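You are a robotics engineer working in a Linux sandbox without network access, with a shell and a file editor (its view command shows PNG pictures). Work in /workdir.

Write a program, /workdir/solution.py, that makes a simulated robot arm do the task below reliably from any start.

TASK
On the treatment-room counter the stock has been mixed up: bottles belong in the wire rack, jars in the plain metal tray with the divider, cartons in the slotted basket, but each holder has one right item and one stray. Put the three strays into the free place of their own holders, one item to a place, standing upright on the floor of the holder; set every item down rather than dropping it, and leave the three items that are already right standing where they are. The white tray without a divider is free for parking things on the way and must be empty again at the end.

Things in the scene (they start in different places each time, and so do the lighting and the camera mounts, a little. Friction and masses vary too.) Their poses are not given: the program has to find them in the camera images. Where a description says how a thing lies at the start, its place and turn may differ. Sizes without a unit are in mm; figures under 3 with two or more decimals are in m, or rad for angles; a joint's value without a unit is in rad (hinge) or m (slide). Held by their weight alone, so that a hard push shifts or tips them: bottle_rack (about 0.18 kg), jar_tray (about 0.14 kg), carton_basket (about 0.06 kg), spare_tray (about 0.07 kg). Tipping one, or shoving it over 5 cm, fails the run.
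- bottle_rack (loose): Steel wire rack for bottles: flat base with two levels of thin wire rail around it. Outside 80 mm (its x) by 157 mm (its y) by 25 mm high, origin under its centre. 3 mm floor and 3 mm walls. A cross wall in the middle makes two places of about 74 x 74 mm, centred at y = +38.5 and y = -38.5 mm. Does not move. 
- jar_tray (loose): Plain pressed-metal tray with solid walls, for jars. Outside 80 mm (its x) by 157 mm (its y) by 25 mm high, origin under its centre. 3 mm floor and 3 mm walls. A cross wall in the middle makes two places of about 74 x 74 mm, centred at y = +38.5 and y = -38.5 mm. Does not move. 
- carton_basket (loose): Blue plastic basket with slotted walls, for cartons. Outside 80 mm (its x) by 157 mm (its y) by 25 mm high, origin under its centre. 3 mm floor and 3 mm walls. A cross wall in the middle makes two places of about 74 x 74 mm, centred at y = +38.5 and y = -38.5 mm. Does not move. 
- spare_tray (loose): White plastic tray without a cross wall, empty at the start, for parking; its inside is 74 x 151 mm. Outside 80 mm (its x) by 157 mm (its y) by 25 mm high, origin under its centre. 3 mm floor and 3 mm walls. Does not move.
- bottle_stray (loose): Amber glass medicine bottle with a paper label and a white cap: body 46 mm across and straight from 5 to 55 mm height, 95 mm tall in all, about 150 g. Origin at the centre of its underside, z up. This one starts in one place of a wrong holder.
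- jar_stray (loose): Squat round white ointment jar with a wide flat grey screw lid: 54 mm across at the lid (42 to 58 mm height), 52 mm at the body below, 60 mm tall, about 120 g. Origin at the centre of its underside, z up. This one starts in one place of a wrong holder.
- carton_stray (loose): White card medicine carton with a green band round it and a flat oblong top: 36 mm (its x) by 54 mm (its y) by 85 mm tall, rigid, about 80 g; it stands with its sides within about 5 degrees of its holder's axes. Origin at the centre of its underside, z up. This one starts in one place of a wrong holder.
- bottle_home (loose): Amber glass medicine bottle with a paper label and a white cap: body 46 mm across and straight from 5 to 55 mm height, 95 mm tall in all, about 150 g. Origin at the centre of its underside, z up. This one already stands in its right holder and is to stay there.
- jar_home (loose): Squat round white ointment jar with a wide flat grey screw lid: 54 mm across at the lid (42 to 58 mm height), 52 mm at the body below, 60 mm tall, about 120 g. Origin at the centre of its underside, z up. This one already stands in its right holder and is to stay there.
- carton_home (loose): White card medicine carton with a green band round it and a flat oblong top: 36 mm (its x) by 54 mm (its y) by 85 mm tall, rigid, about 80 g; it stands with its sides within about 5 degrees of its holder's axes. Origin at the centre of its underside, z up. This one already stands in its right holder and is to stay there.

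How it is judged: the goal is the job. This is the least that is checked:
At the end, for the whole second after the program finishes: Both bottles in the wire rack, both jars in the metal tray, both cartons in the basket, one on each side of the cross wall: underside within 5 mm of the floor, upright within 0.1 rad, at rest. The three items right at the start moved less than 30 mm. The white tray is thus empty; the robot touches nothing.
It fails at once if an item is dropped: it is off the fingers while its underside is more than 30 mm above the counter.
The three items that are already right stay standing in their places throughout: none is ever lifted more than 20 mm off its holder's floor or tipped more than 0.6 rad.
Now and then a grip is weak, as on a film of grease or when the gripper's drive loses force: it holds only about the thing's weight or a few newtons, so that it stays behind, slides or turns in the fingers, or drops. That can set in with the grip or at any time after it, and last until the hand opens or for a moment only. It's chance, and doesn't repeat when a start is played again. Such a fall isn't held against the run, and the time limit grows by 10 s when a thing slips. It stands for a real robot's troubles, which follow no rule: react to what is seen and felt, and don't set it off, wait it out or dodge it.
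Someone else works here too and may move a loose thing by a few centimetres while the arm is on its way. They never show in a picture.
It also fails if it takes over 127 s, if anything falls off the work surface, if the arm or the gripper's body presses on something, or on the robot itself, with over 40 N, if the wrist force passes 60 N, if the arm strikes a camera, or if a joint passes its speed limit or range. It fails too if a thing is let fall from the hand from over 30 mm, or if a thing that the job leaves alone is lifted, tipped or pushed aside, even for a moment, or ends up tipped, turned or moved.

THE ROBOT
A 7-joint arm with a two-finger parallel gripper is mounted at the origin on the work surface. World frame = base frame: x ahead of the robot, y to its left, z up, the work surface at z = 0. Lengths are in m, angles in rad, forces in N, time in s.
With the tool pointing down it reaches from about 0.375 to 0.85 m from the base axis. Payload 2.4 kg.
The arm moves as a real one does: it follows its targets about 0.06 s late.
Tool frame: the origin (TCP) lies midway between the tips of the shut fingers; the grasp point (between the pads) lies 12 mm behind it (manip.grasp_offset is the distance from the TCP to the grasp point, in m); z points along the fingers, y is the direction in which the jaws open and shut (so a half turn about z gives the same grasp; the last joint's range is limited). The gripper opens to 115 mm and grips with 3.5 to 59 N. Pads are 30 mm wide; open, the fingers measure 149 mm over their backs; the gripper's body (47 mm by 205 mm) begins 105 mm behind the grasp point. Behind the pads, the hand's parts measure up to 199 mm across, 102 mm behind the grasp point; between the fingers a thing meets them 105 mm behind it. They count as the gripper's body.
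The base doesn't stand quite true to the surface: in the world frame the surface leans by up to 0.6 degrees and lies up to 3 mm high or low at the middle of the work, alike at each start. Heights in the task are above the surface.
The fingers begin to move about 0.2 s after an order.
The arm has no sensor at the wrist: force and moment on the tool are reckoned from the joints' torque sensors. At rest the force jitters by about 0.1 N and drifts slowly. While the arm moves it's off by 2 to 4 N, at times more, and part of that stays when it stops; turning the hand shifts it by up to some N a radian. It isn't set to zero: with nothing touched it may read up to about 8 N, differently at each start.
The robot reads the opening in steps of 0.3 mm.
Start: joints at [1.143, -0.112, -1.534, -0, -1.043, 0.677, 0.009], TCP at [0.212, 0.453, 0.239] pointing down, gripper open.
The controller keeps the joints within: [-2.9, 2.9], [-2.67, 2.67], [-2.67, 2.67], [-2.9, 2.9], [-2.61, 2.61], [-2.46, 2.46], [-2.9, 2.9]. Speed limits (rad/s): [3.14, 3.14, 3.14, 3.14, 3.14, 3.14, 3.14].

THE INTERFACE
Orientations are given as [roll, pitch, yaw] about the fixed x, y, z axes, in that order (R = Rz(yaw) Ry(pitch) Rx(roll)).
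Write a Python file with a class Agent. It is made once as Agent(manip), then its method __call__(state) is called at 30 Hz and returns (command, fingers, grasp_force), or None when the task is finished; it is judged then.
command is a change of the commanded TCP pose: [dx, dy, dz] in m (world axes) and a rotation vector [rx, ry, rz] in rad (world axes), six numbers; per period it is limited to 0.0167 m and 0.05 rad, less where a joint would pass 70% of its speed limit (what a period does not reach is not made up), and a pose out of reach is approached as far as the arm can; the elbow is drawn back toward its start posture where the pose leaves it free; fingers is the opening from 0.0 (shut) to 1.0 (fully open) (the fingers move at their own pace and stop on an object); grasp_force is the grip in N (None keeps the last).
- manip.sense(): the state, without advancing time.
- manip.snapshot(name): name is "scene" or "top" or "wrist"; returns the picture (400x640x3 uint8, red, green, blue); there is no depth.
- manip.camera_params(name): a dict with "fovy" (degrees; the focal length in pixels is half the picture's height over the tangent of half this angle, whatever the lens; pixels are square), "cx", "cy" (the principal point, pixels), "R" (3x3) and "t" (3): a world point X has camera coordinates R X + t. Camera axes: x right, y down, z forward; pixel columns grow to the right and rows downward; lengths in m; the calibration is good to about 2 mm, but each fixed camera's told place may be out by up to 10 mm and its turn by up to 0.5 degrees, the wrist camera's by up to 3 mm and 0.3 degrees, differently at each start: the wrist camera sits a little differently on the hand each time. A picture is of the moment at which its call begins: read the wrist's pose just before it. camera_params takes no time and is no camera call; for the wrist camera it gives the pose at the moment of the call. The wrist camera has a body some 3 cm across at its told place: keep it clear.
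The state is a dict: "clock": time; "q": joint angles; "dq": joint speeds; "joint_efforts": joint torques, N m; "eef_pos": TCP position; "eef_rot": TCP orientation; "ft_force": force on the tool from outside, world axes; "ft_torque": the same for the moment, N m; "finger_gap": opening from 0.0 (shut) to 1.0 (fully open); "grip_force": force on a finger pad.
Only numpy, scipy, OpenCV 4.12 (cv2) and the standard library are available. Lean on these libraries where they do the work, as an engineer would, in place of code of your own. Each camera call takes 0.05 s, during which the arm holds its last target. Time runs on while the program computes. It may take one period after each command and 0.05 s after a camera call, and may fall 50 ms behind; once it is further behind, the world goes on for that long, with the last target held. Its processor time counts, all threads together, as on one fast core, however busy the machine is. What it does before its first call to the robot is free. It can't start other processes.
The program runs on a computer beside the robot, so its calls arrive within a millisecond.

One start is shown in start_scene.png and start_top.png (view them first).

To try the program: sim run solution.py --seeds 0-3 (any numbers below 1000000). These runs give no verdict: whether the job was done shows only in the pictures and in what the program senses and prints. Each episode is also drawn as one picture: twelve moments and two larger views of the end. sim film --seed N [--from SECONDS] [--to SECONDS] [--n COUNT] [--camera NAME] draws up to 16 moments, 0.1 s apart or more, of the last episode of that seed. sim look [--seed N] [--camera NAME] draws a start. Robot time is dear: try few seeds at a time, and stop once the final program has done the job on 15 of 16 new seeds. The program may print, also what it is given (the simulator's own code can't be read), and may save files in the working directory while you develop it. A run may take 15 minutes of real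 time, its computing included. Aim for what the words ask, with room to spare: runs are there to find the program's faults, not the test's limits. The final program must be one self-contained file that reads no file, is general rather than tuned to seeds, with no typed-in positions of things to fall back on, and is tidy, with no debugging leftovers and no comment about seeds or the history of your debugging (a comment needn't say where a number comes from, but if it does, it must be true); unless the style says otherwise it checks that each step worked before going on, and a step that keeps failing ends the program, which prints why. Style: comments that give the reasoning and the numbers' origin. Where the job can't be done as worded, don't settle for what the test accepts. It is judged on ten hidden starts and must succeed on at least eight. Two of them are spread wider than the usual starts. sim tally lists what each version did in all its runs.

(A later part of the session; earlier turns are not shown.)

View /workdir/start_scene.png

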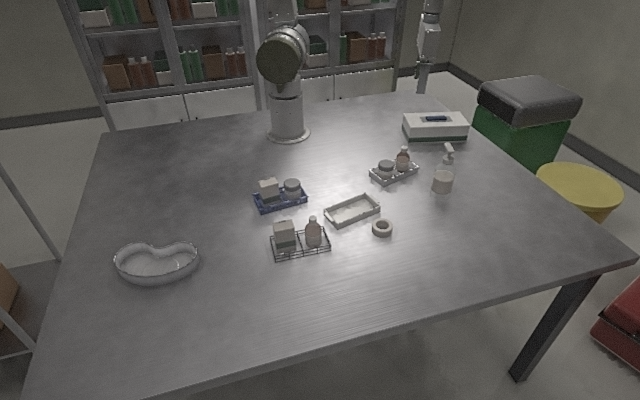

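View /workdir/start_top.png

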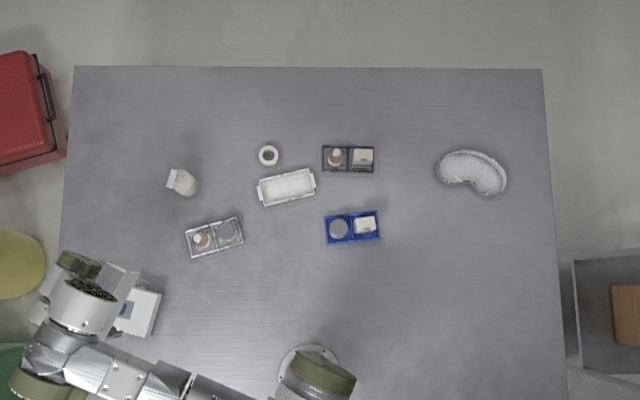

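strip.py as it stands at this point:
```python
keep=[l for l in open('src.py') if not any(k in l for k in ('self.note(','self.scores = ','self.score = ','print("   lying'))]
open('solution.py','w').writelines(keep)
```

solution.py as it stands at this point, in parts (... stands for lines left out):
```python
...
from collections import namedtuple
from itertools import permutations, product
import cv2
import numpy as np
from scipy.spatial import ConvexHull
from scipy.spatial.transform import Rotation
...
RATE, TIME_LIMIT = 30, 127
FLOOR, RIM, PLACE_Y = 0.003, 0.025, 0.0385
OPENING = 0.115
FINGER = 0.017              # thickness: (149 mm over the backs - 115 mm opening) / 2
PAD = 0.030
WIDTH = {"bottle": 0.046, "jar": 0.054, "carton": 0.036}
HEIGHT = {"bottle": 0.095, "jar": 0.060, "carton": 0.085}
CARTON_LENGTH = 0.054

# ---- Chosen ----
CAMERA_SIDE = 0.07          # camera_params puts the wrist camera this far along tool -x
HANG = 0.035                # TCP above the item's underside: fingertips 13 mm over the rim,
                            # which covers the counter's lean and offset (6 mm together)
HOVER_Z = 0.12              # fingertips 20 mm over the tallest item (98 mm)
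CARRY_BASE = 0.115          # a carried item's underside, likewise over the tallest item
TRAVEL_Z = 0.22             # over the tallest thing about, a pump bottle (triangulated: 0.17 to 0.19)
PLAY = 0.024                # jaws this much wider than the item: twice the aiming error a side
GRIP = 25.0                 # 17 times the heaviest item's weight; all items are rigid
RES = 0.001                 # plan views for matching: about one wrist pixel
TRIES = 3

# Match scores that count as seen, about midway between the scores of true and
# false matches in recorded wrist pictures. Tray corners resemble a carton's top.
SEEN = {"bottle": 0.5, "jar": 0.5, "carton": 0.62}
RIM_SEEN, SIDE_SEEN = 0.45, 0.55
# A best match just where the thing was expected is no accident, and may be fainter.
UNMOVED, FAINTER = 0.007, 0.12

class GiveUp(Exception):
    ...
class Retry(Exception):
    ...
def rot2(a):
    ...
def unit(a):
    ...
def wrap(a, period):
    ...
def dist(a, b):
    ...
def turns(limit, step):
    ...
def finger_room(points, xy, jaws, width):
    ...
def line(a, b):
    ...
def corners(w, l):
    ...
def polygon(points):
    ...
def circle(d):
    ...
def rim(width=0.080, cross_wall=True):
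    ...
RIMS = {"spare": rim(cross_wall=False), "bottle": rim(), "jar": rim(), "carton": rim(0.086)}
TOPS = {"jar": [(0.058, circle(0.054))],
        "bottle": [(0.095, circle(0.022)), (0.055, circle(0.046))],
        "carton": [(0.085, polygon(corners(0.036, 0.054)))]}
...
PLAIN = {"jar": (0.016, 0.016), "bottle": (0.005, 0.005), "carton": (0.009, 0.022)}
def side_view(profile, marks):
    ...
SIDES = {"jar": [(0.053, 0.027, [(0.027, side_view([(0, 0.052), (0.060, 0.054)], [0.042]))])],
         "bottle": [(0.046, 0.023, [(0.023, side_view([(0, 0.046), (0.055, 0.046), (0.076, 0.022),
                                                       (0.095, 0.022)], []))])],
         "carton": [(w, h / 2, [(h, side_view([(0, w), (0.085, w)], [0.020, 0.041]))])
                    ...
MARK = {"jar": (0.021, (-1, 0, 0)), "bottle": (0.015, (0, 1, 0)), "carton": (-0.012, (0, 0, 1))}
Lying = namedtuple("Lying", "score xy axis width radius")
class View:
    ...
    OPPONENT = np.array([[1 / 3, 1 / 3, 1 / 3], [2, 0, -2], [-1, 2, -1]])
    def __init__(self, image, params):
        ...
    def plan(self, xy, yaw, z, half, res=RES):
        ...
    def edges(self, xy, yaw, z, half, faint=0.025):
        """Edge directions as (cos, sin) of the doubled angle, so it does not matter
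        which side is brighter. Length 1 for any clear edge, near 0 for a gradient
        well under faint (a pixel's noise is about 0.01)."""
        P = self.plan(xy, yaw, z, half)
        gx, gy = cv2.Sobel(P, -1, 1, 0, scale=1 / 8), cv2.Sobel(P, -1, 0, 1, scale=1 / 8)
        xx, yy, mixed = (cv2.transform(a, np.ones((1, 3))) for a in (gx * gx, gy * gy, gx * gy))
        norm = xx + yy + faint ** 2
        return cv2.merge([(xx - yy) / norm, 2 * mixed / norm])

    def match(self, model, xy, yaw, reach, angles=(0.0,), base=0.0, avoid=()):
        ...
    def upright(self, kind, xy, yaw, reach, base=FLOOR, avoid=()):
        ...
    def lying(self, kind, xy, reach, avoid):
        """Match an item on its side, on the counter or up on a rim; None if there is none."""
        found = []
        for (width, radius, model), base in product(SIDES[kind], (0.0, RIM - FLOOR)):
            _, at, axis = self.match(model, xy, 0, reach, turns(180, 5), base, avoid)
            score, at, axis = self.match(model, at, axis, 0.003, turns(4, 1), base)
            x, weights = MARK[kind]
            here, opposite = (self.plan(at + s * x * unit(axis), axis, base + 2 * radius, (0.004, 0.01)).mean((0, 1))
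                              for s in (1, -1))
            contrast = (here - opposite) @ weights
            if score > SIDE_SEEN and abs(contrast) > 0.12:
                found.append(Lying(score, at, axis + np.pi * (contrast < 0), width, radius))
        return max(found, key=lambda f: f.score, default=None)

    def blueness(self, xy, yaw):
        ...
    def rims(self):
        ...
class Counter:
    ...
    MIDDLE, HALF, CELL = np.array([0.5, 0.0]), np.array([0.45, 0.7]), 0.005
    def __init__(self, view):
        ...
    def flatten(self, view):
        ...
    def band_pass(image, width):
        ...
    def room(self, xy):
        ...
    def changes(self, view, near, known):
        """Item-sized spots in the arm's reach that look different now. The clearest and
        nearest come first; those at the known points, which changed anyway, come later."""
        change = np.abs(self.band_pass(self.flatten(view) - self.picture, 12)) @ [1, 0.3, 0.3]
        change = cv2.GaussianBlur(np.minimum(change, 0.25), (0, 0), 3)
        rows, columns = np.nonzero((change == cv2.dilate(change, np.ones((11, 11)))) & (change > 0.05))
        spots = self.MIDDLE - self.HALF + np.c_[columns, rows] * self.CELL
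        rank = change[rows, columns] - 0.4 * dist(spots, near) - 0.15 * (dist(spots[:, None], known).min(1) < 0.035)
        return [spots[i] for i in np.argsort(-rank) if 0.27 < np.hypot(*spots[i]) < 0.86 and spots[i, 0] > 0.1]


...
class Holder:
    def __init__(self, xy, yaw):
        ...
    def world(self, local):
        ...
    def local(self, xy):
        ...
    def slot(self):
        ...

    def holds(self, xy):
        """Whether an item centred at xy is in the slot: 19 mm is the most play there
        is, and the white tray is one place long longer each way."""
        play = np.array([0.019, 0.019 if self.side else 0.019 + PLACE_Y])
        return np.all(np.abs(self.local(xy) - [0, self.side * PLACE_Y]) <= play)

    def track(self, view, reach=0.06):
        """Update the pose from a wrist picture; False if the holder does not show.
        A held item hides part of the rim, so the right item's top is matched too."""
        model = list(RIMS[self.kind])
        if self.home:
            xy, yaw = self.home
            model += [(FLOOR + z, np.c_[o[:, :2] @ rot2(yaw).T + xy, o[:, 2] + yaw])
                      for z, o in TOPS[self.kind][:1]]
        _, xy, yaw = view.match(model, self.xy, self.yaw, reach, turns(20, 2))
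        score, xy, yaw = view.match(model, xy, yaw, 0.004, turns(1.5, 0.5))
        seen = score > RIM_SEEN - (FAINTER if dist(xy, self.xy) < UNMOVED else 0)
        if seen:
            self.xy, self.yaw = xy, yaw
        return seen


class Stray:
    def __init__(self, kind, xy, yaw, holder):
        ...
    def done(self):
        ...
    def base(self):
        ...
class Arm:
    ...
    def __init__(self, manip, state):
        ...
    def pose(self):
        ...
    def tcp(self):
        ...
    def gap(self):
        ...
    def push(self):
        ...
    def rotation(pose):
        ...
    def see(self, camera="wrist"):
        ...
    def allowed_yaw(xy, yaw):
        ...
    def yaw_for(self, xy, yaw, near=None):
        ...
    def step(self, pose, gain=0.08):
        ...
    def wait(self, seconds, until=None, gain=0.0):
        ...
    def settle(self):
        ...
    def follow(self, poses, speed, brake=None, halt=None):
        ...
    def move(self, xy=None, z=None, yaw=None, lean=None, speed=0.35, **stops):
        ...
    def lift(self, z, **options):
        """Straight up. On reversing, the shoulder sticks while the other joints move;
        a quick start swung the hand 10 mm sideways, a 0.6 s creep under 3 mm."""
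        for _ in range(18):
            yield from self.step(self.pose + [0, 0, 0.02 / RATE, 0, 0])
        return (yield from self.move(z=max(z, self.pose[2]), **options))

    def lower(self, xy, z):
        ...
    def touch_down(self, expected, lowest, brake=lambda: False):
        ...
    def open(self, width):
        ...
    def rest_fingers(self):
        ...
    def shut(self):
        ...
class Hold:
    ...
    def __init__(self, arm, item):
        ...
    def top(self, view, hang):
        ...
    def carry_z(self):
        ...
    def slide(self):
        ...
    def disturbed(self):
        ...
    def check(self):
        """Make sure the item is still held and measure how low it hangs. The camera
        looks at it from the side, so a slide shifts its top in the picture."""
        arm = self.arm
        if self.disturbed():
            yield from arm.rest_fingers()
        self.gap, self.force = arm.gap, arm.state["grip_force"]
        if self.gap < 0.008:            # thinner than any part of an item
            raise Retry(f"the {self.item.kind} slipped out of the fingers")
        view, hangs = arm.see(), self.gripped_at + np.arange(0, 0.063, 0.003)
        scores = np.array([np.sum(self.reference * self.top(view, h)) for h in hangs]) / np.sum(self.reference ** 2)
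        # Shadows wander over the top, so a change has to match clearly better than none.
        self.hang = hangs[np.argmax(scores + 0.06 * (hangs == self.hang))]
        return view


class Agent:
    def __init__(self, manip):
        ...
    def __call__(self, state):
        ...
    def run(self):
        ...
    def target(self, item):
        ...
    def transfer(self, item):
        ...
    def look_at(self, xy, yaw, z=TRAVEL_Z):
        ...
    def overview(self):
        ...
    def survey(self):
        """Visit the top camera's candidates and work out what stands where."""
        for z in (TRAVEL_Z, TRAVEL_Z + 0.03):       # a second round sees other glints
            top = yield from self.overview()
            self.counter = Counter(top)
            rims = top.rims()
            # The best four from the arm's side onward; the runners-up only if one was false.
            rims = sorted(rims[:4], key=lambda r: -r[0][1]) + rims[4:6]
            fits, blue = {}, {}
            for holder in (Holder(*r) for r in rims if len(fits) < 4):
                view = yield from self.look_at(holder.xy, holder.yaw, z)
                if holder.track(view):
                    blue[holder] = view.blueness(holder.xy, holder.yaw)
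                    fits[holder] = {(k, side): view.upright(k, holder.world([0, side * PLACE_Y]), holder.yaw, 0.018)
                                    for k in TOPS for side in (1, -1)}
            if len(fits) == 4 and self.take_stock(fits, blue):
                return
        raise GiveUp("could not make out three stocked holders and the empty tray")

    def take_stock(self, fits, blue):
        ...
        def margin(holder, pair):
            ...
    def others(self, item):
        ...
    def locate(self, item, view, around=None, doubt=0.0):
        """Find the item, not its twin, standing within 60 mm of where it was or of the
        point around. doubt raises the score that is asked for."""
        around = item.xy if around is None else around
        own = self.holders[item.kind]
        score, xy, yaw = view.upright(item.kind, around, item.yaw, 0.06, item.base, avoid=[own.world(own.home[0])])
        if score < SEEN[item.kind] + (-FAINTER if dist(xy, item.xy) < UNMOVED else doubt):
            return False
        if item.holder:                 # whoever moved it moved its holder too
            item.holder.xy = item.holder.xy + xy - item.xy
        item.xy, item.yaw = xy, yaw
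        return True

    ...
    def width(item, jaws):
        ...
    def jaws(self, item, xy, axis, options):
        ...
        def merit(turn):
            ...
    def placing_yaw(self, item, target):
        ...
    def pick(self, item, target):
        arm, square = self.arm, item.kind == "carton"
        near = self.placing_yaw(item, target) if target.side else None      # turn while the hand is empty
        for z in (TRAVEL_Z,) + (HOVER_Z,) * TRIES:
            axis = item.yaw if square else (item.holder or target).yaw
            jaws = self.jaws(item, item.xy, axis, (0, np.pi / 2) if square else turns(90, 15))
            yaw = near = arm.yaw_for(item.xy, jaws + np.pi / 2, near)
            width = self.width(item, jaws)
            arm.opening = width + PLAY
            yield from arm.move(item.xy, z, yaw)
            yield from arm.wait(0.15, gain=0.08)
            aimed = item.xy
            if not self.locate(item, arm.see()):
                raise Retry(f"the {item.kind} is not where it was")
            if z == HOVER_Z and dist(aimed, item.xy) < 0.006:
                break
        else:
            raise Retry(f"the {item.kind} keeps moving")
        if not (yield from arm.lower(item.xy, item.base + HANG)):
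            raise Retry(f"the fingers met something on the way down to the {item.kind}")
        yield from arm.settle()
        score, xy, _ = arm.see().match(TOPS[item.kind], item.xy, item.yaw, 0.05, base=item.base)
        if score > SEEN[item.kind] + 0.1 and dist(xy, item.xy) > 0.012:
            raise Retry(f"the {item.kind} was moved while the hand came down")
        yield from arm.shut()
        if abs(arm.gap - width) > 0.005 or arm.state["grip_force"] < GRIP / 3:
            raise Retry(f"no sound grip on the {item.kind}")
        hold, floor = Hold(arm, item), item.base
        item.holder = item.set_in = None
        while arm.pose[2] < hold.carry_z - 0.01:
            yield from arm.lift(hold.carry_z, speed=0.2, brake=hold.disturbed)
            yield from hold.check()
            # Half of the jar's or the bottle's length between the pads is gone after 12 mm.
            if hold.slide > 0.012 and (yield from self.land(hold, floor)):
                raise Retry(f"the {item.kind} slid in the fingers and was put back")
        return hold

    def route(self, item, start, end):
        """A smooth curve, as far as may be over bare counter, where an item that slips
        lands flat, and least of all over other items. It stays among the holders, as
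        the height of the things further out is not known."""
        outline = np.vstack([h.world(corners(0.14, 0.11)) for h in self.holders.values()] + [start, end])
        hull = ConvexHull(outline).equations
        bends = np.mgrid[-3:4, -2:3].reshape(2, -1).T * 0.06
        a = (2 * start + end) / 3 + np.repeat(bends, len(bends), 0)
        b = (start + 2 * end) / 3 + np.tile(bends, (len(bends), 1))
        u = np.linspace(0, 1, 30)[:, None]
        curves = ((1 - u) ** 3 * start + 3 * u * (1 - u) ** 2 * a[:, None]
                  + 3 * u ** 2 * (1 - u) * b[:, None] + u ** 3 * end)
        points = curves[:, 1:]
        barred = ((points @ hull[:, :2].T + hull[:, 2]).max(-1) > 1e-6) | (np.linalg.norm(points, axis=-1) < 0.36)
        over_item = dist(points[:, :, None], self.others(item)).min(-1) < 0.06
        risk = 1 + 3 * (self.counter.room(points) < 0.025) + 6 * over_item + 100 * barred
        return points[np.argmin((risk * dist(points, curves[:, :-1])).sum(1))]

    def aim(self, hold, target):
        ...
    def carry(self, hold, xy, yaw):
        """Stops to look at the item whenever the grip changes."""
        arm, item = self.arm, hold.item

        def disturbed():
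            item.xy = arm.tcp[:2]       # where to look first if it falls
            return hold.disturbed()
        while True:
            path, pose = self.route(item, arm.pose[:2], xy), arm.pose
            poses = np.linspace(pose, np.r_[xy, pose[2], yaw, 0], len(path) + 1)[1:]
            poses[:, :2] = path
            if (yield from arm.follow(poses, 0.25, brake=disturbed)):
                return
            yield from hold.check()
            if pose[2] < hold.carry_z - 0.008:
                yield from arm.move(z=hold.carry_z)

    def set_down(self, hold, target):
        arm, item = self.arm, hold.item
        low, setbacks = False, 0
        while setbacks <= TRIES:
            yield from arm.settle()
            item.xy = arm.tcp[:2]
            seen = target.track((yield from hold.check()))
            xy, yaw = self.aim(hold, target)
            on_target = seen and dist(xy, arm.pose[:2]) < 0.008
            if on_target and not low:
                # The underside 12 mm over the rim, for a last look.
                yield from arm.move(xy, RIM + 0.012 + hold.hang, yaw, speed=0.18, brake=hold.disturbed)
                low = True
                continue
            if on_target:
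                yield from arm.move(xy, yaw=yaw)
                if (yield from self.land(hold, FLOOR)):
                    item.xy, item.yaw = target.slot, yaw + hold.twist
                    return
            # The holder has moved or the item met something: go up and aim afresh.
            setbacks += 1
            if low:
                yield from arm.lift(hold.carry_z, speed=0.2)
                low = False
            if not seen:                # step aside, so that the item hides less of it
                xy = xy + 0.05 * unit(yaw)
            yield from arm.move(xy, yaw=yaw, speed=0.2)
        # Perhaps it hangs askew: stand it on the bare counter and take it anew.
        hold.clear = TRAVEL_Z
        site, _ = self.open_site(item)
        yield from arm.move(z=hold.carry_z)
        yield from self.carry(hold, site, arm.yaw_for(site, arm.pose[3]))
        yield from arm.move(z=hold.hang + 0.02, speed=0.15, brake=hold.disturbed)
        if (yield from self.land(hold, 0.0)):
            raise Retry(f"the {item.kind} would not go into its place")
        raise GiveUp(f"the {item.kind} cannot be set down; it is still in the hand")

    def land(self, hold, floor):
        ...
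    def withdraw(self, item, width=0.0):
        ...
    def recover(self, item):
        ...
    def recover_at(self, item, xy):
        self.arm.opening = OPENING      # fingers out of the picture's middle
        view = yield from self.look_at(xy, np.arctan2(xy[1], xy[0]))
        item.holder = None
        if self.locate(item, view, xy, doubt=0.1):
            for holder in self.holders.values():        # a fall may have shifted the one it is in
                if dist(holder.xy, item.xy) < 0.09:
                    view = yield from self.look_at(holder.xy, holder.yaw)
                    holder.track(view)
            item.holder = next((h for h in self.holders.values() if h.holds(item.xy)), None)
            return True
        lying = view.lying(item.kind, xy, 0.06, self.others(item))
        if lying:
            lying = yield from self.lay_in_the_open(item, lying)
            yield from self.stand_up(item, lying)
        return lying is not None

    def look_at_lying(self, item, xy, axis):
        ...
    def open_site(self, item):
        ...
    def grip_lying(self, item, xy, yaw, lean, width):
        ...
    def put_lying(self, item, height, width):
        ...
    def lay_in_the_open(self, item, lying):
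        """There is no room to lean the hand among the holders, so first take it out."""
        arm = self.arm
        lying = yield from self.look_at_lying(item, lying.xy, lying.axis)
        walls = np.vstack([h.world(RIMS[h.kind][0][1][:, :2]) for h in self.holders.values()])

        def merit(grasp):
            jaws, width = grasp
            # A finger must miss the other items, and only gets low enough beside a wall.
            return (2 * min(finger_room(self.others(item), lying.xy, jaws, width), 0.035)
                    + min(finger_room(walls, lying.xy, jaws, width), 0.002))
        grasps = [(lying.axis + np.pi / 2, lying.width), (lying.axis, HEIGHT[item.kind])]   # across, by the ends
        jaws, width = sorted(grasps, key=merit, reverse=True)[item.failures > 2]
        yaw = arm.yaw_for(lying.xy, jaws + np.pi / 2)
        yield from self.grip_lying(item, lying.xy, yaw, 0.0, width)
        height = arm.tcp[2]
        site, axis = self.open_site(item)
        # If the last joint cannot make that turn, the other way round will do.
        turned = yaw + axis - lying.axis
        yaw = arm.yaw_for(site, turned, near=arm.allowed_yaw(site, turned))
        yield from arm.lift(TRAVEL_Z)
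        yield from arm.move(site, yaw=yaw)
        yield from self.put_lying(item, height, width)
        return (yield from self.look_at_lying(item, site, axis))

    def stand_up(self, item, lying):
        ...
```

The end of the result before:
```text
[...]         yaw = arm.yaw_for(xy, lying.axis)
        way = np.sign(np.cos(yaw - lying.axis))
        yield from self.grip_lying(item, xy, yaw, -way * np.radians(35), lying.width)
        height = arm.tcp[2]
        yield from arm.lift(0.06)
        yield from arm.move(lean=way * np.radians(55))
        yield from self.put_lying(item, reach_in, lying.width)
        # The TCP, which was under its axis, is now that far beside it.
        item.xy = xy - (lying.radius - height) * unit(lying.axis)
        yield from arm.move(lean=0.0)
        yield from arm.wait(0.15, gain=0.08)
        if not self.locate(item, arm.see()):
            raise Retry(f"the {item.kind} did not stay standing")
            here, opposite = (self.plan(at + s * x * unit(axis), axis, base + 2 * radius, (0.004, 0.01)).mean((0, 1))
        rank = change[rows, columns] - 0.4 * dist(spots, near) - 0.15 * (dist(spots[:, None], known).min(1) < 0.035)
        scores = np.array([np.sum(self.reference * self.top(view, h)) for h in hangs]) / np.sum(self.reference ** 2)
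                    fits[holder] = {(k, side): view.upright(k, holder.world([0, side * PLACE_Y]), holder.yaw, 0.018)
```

```bash
cd /workdir; python3 - <<'E'
s=open('src.py').read()
def rep(a,b):
    global s
    assert s.count(a)==1,(s.count(a),a); s=s.replace(a,b)
rep('def track(self, view, reach=0.06):','def track(self, view, fainter=FAINTER):')
rep('self.xy, self.yaw, reach, turns(20, 2))','self.xy, self.yaw, REACH, turns(20, 2))')
rep('(FAINTER if dist(xy, self.xy)','(fainter if dist(xy, self.xy)')
rep('''                if holder.track(view):
                    blue''','''                if holder.track(view, fainter=0):
                    blue''')
rep('item.yaw, 0.06, item.base, avoid','item.yaw, REACH, item.base, avoid')
rep('view.lying(item.kind, xy, 0.06,','view.lying(item.kind, xy, REACH,')
rep('standing within 60 mm of','standing within REACH of')
rep('TRIES = 3\n','REACH = 0.06                # searched around a last known place: things move by a few cm\nTRIES = 3\n')
rep('a pump bottle (triangulated: 0.17 to 0.19)','a pump bottle of some 0.18')
rep('''Length 1 for any clear edge, near 0 for a gradient
        well under faint (a pixel's noise is about 0.01)."""''','''Length 1 for any clear edge, near 0 for a gradient
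        well under faint, such as noise."""''')
rep('''count as seen, about midway between the scores''','''count as seen, set between the scores''')
rep('''        """Straight up. On reversing, the shoulder sticks while the other joints move;
        a quick start swung the hand 10 mm sideways, a 0.6 s creep under 3 mm."""''','''        """Straight up. On reversing, the loaded joints stick while the others move: a quick
        start swings the hand 10 mm sideways, a 0.6 s creep first only about 3 mm."""''')
a=s.index('        while arm.pose[2] < hold.carry_z - 0.01:'); b=s.index('    def route(self')
s=s[:a]+'''        for _ in range(2 * TRIES):
            lifted = yield from arm.lift(hold.carry_z, speed=0.2, brake=hold.disturbed)
            yield from hold.check()
            self.note("lifted", hold.slide, np.round(hold.scores[:10], 2))
            # Half of the jar's or the bottle's length between the pads is gone after 12 mm.
            if hold.slide > 0.012:
                if (yield from self.land(hold, floor)):
                    raise Retry(f"the {item.kind} slid in the fingers and was put back")
                break                   # it will not go back: carry it as it hangs
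            if lifted:
                return hold
        yield from arm.lift(hold.carry_z, speed=0.2)
        return hold

'''+s[b:]
rep('''        while True:
            path, pose''','''        for _ in range(3 * TRIES):
            path, pose''')
rep('''                yield from arm.move(z=hold.carry_z)

    def set_down''','''                yield from arm.move(z=hold.carry_z)
        raise GiveUp(f"the grip on the {item.kind} keeps changing; it is still in the hand")

    def set_down''')
rep('''            here, opposite = (self.plan(at + s * x * unit(axis), axis, base + 2 * radius, (0.004, 0.01)).mean((0, 1))
                              for s in (1, -1))
            contrast = (here - opposite) @ weights''','''            here, opposite = (self.plan(at + s * x * unit(axis), axis, base + 2 * radius, (0.004, 0.01))
                              for s in (1, -1))
            contrast = (here - opposite).mean((0, 1)) @ weights''')
rep('''        rank = change[rows, columns] - 0.4 * dist(spots, near) - 0.15 * (dist(spots[:, None], known).min(1) < 0.035)''','''        explained = dist(spots[:, None], known).min(1) < 0.035
        rank = change[rows, columns] - 0.4 * dist(spots, near) - 0.15 * explained''')
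rep('''        scores = np.array([np.sum(self.reference * self.top(view, h)) for h in hangs]) / np.sum(self.reference ** 2)
''','''        scores = [np.sum(self.reference * self.top(view, h)) for h in hangs] / np.sum(self.reference ** 2)
''')
rep('''                    fits[holder] = {(k, side): view.upright(k, holder.world([0, side * PLACE_Y]), holder.yaw, 0.018)
                                    for k in TOPS for side in (1, -1)}''','''                    places = {side: holder.world([0, side * PLACE_Y]) for side in (1, -1)}
                    fits[holder] = {(k, side): view.upright(k, places[side], holder.yaw, 0.018)
                                    for k in TOPS for side in places}''')
rep('''        jaws, width = sorted(grasps, key=merit, reverse=True)[item.failures > 2]''','''        # The better one; but if that has failed twice (the fall itself counts too), the other.
        jaws, width = sorted(grasps, key=merit, reverse=True)[int(item.failures > 2)]''')
open('src.py','w').write(s)
E
python3 strip.py; sed -n 305,720p solution.py
```

```bash
cd /workdir; sim run solution.py --seeds 100-107 | tee f1.txt
```

```text
    def __init__(self, xy, yaw):
        self.xy, self.yaw = xy, yaw
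        self.kind = "spare"     # until its items show otherwise
        self.side = 0           # the sign of y of the place that changes hands
        self.home = None        # the right item's (xy, yaw) in the holder's frame

    def world(self, local):
        return self.xy + np.asarray(local) @ rot2(self.yaw).T

    def local(self, xy):
        return (xy - self.xy) @ rot2(self.yaw)

    @property
    def slot(self):
        return self.world([0, self.side * PLACE_Y])

    def holds(self, xy):
        """Whether an item centred at xy is in the slot: 19 mm is the most play there
        is, and the white tray is one place long longer each way."""
        play = np.array([0.019, 0.019 if self.side else 0.019 + PLACE_Y])
        return np.all(np.abs(self.local(xy) - [0, self.side * PLACE_Y]) <= play)

    def track(self, view, fainter=FAINTER):
        """Update the pose from a wrist picture; False if the holder does not show.
        A held item hides part of the rim, so the right item's top is matched too."""
        model = list(RIMS[self.kind])
        if self.home:
            xy, yaw = self.home
            model += [(FLOOR + z, np.c_[o[:, :2] @ rot2(yaw).T + xy, o[:, 2] + yaw])
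                      for z, o in TOPS[self.kind][:1]]
        _, xy, yaw = view.match(model, self.xy, self.yaw, REACH, turns(20, 2))
        score, xy, yaw = view.match(model, xy, yaw, 0.004, turns(1.5, 0.5))
        seen = score > RIM_SEEN - (fainter if dist(xy, self.xy) < UNMOVED else 0)
        if seen:
            self.xy, self.yaw = xy, yaw
        return seen


class Stray:
    def __init__(self, kind, xy, yaw, holder):
        self.kind, self.xy, self.yaw = kind, xy, yaw
        self.holder = holder    # None while it is in no holder's slot
        self.set_in = None      # the holder on whose floor it was last felt to stand
        self.start = xy
        self.failures = 0

    @property
    def done(self):
        """Set down in its own holder, and seen standing there afterwards."""
        return self.holder is not None and self.holder is self.set_in and self.holder.kind == self.kind

    @property
    def base(self):
        return FLOOR if self.holder else 0.0


# ---------------------------------------------------------------- the robot

class Arm:
    """Motion as generators that yield one command a period.

    A pose is (x, y, z, yaw, lean): the tool points down, its x axis along yaw,
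    and is then turned by lean about the direction in which the jaws shut."""

    def __init__(self, manip, state):
        self.manip, self.state = manip, state
        self.opening = OPENING
        self.trail = [np.r_[state["eef_pos"], state["eef_rot"][2], 0.0]] * 3

    @property
    def pose(self):
        return self.trail[-1].copy()

    @property
    def tcp(self):
        return np.array(self.state["eef_pos"])

    @property
    def gap(self):
        return self.state["finger_gap"] * OPENING

    @property
    def push(self):
        return self.state["ft_force"][2]

    @staticmethod
    def rotation(pose):
        return Rotation.from_euler("ZXY", [pose[3], np.pi, pose[4]])

    def see(self, camera="wrist"):
        params = self.manip.camera_params(camera)
        return View(self.manip.snapshot(camera), params)

    @staticmethod
    def allowed_yaw(xy, yaw):
        """The nearest yaw that the last joint allows at xy: its angle is
        bearing - yaw - pi, and its limit 2.9."""
        middle = np.arctan2(xy[1], xy[0]) - np.pi
        return middle + np.clip(wrap(yaw - middle, 2 * np.pi), -2.7, 2.7)

    def yaw_for(self, xy, yaw, near=None):
        """Of the two yaws that give the same grasp, the allowed one that is nearer to near."""
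        near = self.pose[3] if near is None else near
        options = [self.allowed_yaw(xy, yaw + turn) for turn in (0, np.pi)]
        return min(options, key=lambda y: (abs(wrap(y - yaw, np.pi)) > 1e-6, abs(y - near)))

    def step(self, pose, gain=0.08):
        """Commands are relative and the arm sags, so a share of the error against the
        pose asked for two periods ago (the arm's lag) is added. Gain 0 in contact."""
        then, last = self.trail[0], self.trail[-1]
        actual = Rotation.from_euler("xyz", self.state["eef_rot"])
        error = np.r_[then[:3] - self.tcp, (self.rotation(then) * actual.inv()).as_rotvec()]
        change = np.r_[(pose - last)[:3], (self.rotation(pose) * self.rotation(last).inv()).as_rotvec()]
        self.trail = self.trail[1:] + [pose]
        yield change + gain * error, self.opening / OPENING, GRIP

    def wait(self, seconds, until=None, gain=0.0):
        for _ in range(int(seconds * RATE)):
            yield from self.step(self.pose, gain)
            if until and until():
                return True
        return False

    def settle(self):
        yield from self.wait(0.15, gain=0.1)
        yield from self.wait(0.6, lambda: dist(self.tcp, self.pose[:3]) < 0.0015, 0.1)

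    def follow(self, poses, speed, brake=None, halt=None):
        """Run along a line of poses; False if stopped early, gently by brake() or at
        once by halt(). Steady progress is smoothed by a window, which keeps the
        acceleration near 1 m/s2: the arm rings at more, and a weak grip would give."""
        poses = np.vstack([self.pose, poses])
        steps = np.diff(poses, axis=0)
        lengths = np.linalg.norm(steps[:, :3], axis=1)
        # 1.4 rad/s stays under the 0.05 rad that a period allows.
        times = np.r_[0, np.cumsum(np.maximum(lengths / speed, np.abs(steps[:, 3:]).sum(1) / 1.4) + 1e-6)]
        ramp = int(RATE * np.clip(np.sqrt(2 * lengths.sum()), 0.25, max(0.4, 1.8 * speed)))
        n = max(int(np.ceil(times[-1] * RATE)), ramp)
        window = np.hanning(ramp + 2)[1:-1]
        progress, i, complete = np.zeros(ramp), 0, True
        while progress[0] < n:
            i = min(i + 1, n)
            progress = np.r_[progress[1:], i]
            t = np.average(progress, weights=window) / max(np.ceil(times[-1] * RATE), ramp) * times[-1]
            yield from self.step(np.array([np.interp(t, times, column) for column in poses.T]))
            if halt and halt():
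                return False
            if complete and brake and brake():
                n, complete = i, False
        return complete

    def move(self, xy=None, z=None, yaw=None, lean=None, speed=0.35, **stops):
        goal = self.pose
        for index, value in ((slice(2), xy), (2, z), (3, yaw), (4, lean)):
            if value is not None:
                goal[index] = value
        return (yield from self.follow(goal, speed, **stops))

    def lift(self, z, **options):
        """Straight up. On reversing, the loaded joints stick while the others move: a quick
        start swings the hand 10 mm sideways, a 0.6 s creep first only about 3 mm."""
        for _ in range(18):
            yield from self.step(self.pose + [0, 0, 0.02 / RATE, 0, 0])
        return (yield from self.move(z=max(z, self.pose[2]), **options))

    def lower(self, xy, z):
        """Down among things; False if the hand runs into one. The force reading is
        off by up to 4 N in motion, so twice that is taken as a collision."""
        if dist(self.tcp, self.pose[:3]) > 0.025:
            raise GiveUp("the arm cannot reach the spot")
        before = self.push
        return (yield from self.move(xy, z, speed=0.07, halt=lambda: self.push > before + 8))

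    def touch_down(self, expected, lowest, brake=lambda: False):
        """Creep down until something pushes back, or to the height lowest. Creeping, the
        force is steady to about 1 N. Near the expected height 3 N counts, since an item
        in a weak grip slides at about 4 N; higher up only a firm 6 N does."""
        pushes = []
        while self.tcp[2] > lowest and self.pose[2] > lowest - 0.005 and not brake():
            near = self.tcp[2] < expected + 0.007
            yield from self.step(self.pose - [0, 0, (0.018 if near else 0.03) / RATE, 0, 0], 0 if near else 0.06)
            pushes.append(self.push)
            if self.push - np.median(pushes[-15:]) > (3 if near else 6):
                return

    def open(self, width):
        self.opening = min(width, OPENING)
        return (yield from self.wait(1.5, lambda: self.gap > self.opening - 0.002))

    def rest_fingers(self):
        """Wait until the fingers have stopped: on an item or on each other."""
        for _ in range(10):
            before = self.gap
            yield from self.wait(0.1)
            if abs(self.gap - before) < 0.0005:
                return

    def shut(self):
        self.opening = 0.0
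        yield from self.wait(0.3)       # the fingers start 0.2 s after the order
        yield from self.rest_fingers()


class Hold:
    """An item in the hand: where it hangs, and whether that has changed."""

    def __init__(self, arm, item):
        self.arm, self.item = arm, item
        # Away from the holders anything may be in the way.
        self.clear = CARRY_BASE if item.holder else TRAVEL_Z
        self.gap, self.force = arm.gap, arm.state["grip_force"]
        self.gripped_at = self.hang = arm.tcp[2] - item.base
        # The item's place is taken as the camera sees it, like the holder's, so the
        # camera's mounting error drops out when the one is put into the other.
        yaw = arm.pose[3]
        self.twist = item.yaw - yaw - wrap(item.yaw - yaw, np.pi / 2)       # the pads square it up
        view = arm.see()
        _, xy, _ = view.match(TOPS[item.kind], arm.tcp[:2], yaw + self.twist, 0.012, base=item.base)
        self.offset = (xy - arm.tcp[:2]) @ rot2(yaw)
        self.reference = self.top(view, self.hang)
        if item.kind != "carton":       # the corners around a round top are background
            n = len(self.reference) // 2
            self.reference[np.hypot(*np.mgrid[-n:n + 1, -n:n + 1]) > n] = 0

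    def top(self, view, hang):
        """The edges in and around the item's top, supposing that it hangs this low."""
        tcp, yaw = self.arm.tcp, self.arm.pose[3]
        height, outline = TOPS[self.item.kind][0]
        return view.edges(tcp[:2] + rot2(yaw) @ self.offset, yaw + self.twist, tcp[2] - hang + height,
                          np.abs(outline[:, :2]).max(0) + 0.002)

    @property
    def carry_z(self):
        return self.clear + self.hang

    @property
    def slide(self):
        return self.hang - self.gripped_at

    def disturbed(self):
        """Both readings are steady to a step of 0.3 mm and 0.1 N in a sound grip."""
        return abs(self.arm.gap - self.gap) > 0.0015 or abs(self.arm.state["grip_force"] - self.force) > 1.5

    def check(self):
        """Make sure the item is still held and measure how low it hangs. The camera
        looks at it from the side, so a slide shifts its top in the picture."""
        arm = self.arm
        if self.disturbed():
            yield from arm.rest_fingers()
        self.gap, self.force = arm.gap, arm.state["grip_force"]
        if self.gap < 0.008:            # thinner than any part of an item
            raise Retry(f"the {self.item.kind} slipped out of the fingers")
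        view, hangs = arm.see(), self.gripped_at + np.arange(0, 0.063, 0.003)
        scores = [np.sum(self.reference * self.top(view, h)) for h in hangs] / np.sum(self.reference ** 2)
        # Shadows wander over the top, so a change has to match clearly better than none.
        self.hang = hangs[np.argmax(scores + 0.06 * (hangs == self.hang))]
        return view


class Agent:
    def __init__(self, manip):
        cv2.setNumThreads(1)            # all threads' time counts
        self.manip = manip
        self.arm = None
        self.script = self.run()

    def __call__(self, state):
        self.arm = self.arm or Arm(self.manip, state)
        self.arm.state = state
        try:
            return next(self.script, None)
        except GiveUp as why:
            print("Stopped:", why)
            return None

    # ---- the job ----

    def run(self):
        self.rest = self.arm.pose
        yield from self.survey()
        lost = None
        while todo := [s for s in self.strays if not s.done]:
            # One that has fallen comes first. If none has a free place, park the
            # jar: it is the steadiest, and its grey lid shows well in the white tray.
            item = lost or min(todo, key=lambda s: (s.holder is not None, self.target(s).kind == "spare",
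                                                    s.kind != "jar"))
            try:
                if lost:
                    yield from self.recover(item)
                    lost = None
                else:
                    yield from self.transfer(item)
            except Retry as why:
                print("Failed:", why)
                lost = item
                item.failures += 1
                yield from self.withdraw(item)
                if item.failures > TRIES:
                    raise GiveUp(f"{item.failures} failures with the {item.kind}; the last: {why}")
        print("Done: all three strays stand in their own holders.")
        if self.arm.state["clock"] < TIME_LIMIT - 10:
            yield from self.arm.follow(self.rest, 0.45)

    def target(self, item):
        own = self.holders[item.kind]
        taken = any(s.holder is own for s in self.strays if s is not item)
        return self.holders["spare"] if taken else own

    def transfer(self, item):
        target = self.target(item)
        hold = yield from self.pick(item, target)
        yield from self.carry(hold, *self.aim(hold, target))
        yield from self.set_down(hold, target)
        item.set_in = target
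        yield from self.withdraw(item)
        view = self.arm.see()
        target.track(view)
        item.xy = target.slot
        if not (self.locate(item, view) and target.holds(item.xy)):
            raise Retry(f"the {item.kind} is not seen standing where it was set down")
        item.holder = target

    # ---- looking ----

    def look_at(self, xy, yaw, z=TRAVEL_Z):
        """A picture from straight above xy, where tall items hide least."""
        yaw = self.arm.yaw_for(xy, yaw + np.pi / 2)
        yield from self.arm.move(xy + CAMERA_SIDE * unit(yaw), z, yaw)
        yield from self.arm.wait(0.15, gain=0.08)
        return self.arm.see()

    def overview(self):
        """The top camera's picture, with the arm out of the way where it started."""
        yield from self.arm.follow(self.rest, 0.45)
        yield from self.arm.wait(0.15, gain=0.08)
        return self.arm.see("top")

    def survey(self):
        """Visit the top camera's candidates and work out what stands where."""
        for z in (TRAVEL_Z, TRAVEL_Z + 0.03):       # a second round sees other glints
            top = yield from self.overview()
            self.counter = Counter(top)
            rims = top.rims()
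            # The best four from the arm's side onward; the runners-up only if one was false.
            rims = sorted(rims[:4], key=lambda r: -r[0][1]) + rims[4:6]
            fits, blue = {}, {}
            for holder in (Holder(*r) for r in rims if len(fits) < 4):
                view = yield from self.look_at(holder.xy, holder.yaw, z)
                if holder.track(view, fainter=0):
                    blue[holder] = view.blueness(holder.xy, holder.yaw)
                    places = {side: holder.world([0, side * PLACE_Y]) for side in (1, -1)}
                    fits[holder] = {(k, side): view.upright(k, places[side], holder.yaw, 0.018)
                                    for k in TOPS for side in places}
            if len(fits) == 4 and self.take_stock(fits, blue):
                return
        raise GiveUp("could not make out three stocked holders and the empty tray")

    def take_stock(self, fits, blue):
        """Name the holders and strays; False unless it adds up to two items of each kind."""
        def margin(holder, pair):
            return sum(fits[holder][k, side][0] - SEEN[k] for k, side in zip(pair, (1, -1)))
        pairs = {h: max(permutations(TOPS, 2), key=lambda pair: margin(h, pair)) for h in fits}
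        spare = min(pairs, key=lambda h: margin(h, pairs[h]))
        del pairs[spare]
        holder, kind = max(pairs, key=blue.get), "carton"
        if (len({frozenset(p) for p in pairs.values()}) < 3 or kind not in pairs[holder]
                or min(margin(h, p) for h, p in pairs.items()) < 0):
            return False
        # The basket is the blue one. The twin of its stray stands in its right holder,
        # which tells the rack from the metal tray whatever the light.
        self.holders, self.strays = {"spare": spare}, []
        while holder:
            sides = dict(zip(pairs.pop(holder), (1, -1)))
            _, xy, yaw = fits[holder][kind, sides.pop(kind)]
            holder.kind, holder.home = kind, (holder.local(xy), yaw - holder.yaw)
            self.holders[kind] = holder
            kind, holder.side = sides.popitem()
            self.strays.append(Stray(kind, *fits[holder][kind, holder.side][1:], holder))
            holder = next((h for h in pairs if kind in pairs[h]), None)
        return True

    def others(self, item):
        """Where the other five items stand."""
        return np.array([h.world(h.home[0]) for h in self.holders.values() if h.home]
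                        + [s.xy for s in self.strays if s is not item])

    def locate(self, item, view, around=None, doubt=0.0):
        """Find the item, not its twin, standing within REACH of where it was or of the
        point around. doubt raises the score that is asked for."""
        around = item.xy if around is None else around
        own = self.holders[item.kind]
        score, xy, yaw = view.upright(item.kind, around, item.yaw, REACH, item.base, avoid=[own.world(own.home[0])])
        if score < SEEN[item.kind] + (-FAINTER if dist(xy, item.xy) < UNMOVED else doubt):
            return False
        if item.holder:                 # whoever moved it moved its holder too
            item.holder.xy = item.holder.xy + xy - item.xy
        item.xy, item.yaw = xy, yaw
        return True

    # ---- handling ----

    @staticmethod
    def width(item, jaws):
        """The item's width between jaws that shut along the given direction."""
        lengthwise = item.kind == "carton" and abs(np.sin(jaws - item.yaw)) > 0.7
        return CARTON_LENGTH if lengthwise else WIDTH[item.kind]

    def jaws(self, item, xy, axis, options):
        """The direction for the jaws at xy: along axis, unless turning them by one of
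        the options keeps the fingers clearer of the other items."""
        def merit(turn):
            room = finger_room(self.others(item), xy, axis + turn, self.width(item, axis + turn))
            # A neighbour is up to 27 mm in radius; 13 mm beyond that is room enough.
            return min(room, 0.04) - 0.004 * abs(turn)
        return axis + max(options, key=merit)
```

```text
seed 100: ran (71.37 s, 2.42 s of it while the program computed)
  peaks (forces smoothed over 0.04 s; joint_speed as a share of its limit): {'wrist_N': 15.26, 'joint_speed': 0.43}
  printed:
    Done: all three strays stand in their own holders.
seed 101: ran (74.83 s, 2.44 s of it while the program computed)
  peaks (forces smoothed over 0.04 s; joint_speed as a share of its limit): {'wrist_N': 11.85, 'joint_speed': 0.57}
  printed:
    Done: all three strays stand in their own holders.
seed 102: ran (73.42 s, 2.67 s of it while the program computed)
  peaks (forces smoothed over 0.04 s; joint_speed as a share of its limit): {'wrist_N': 11.4, 'joint_speed': 0.49}
  printed:
    Done: all three strays stand in their own holders.
seed 103: ran (68.44 s, 2.62 s of it while the program computed)
  peaks (forces smoothed over 0.04 s; joint_speed as a share of its limit): {'wrist_N': 11.0, 'joint_speed': 0.55}
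  printed:
    Done: all three strays stand in their own holders.
seed 104: ran (69.08 s, 2.52 s of it while the program computed)
  peaks (forces smoothed over 0.04 s; joint_speed as a share of its limit): {'wrist_N': 10.34, 'joint_speed': 0.37}
  printed:
    Done: all three strays stand in their own holders.
seed 105: ran (76.46 s, 2.48 s of it while the program computed)
  peaks (forces smoothed over 0.04 s; joint_speed as a share of its limit): {'wrist_N': 8.69, 'joint_speed': 0.5}
  printed:
    Done: all three strays stand in their own holders.
seed 106: ran (68.84 s, 2.58 s of it while the program computed)
  peaks (forces smoothed over 0.04 s; joint_speed as a share of its limit): {'wrist_N': 9.74, 'joint_speed': 0.53}
  printed:
    Done: all three strays stand in their own holders.
seed 107: ran (75.93 s, 2.64 s of it while the program computed)
  peaks (forces smoothed over 0.04 s; joint_speed as a share of its limit): {'wrist_N': 12.92, 'joint_speed': 0.5}
  printed:
    Done: all three strays stand in their own holders.
seed 100 drawn, picture: /workdir/pics/film_30_100.png
seed 101 drawn, picture: /workdir/pics/film_30_101.png
seed 102 drawn, picture: /workdir/pics/film_30_102.png
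seed 103 drawn, picture: /workdir/pics/film_30_103.png
seed 104 drawn, picture: /workdir/pics/film_30_104.png
seed 105 drawn, picture: /workdir/pics/film_30_105.png
seed 106 drawn, picture: /workdir/pics/film_30_106.png
seed 107 drawn, picture: /workdir/pics/film_30_107.png
8 run
```

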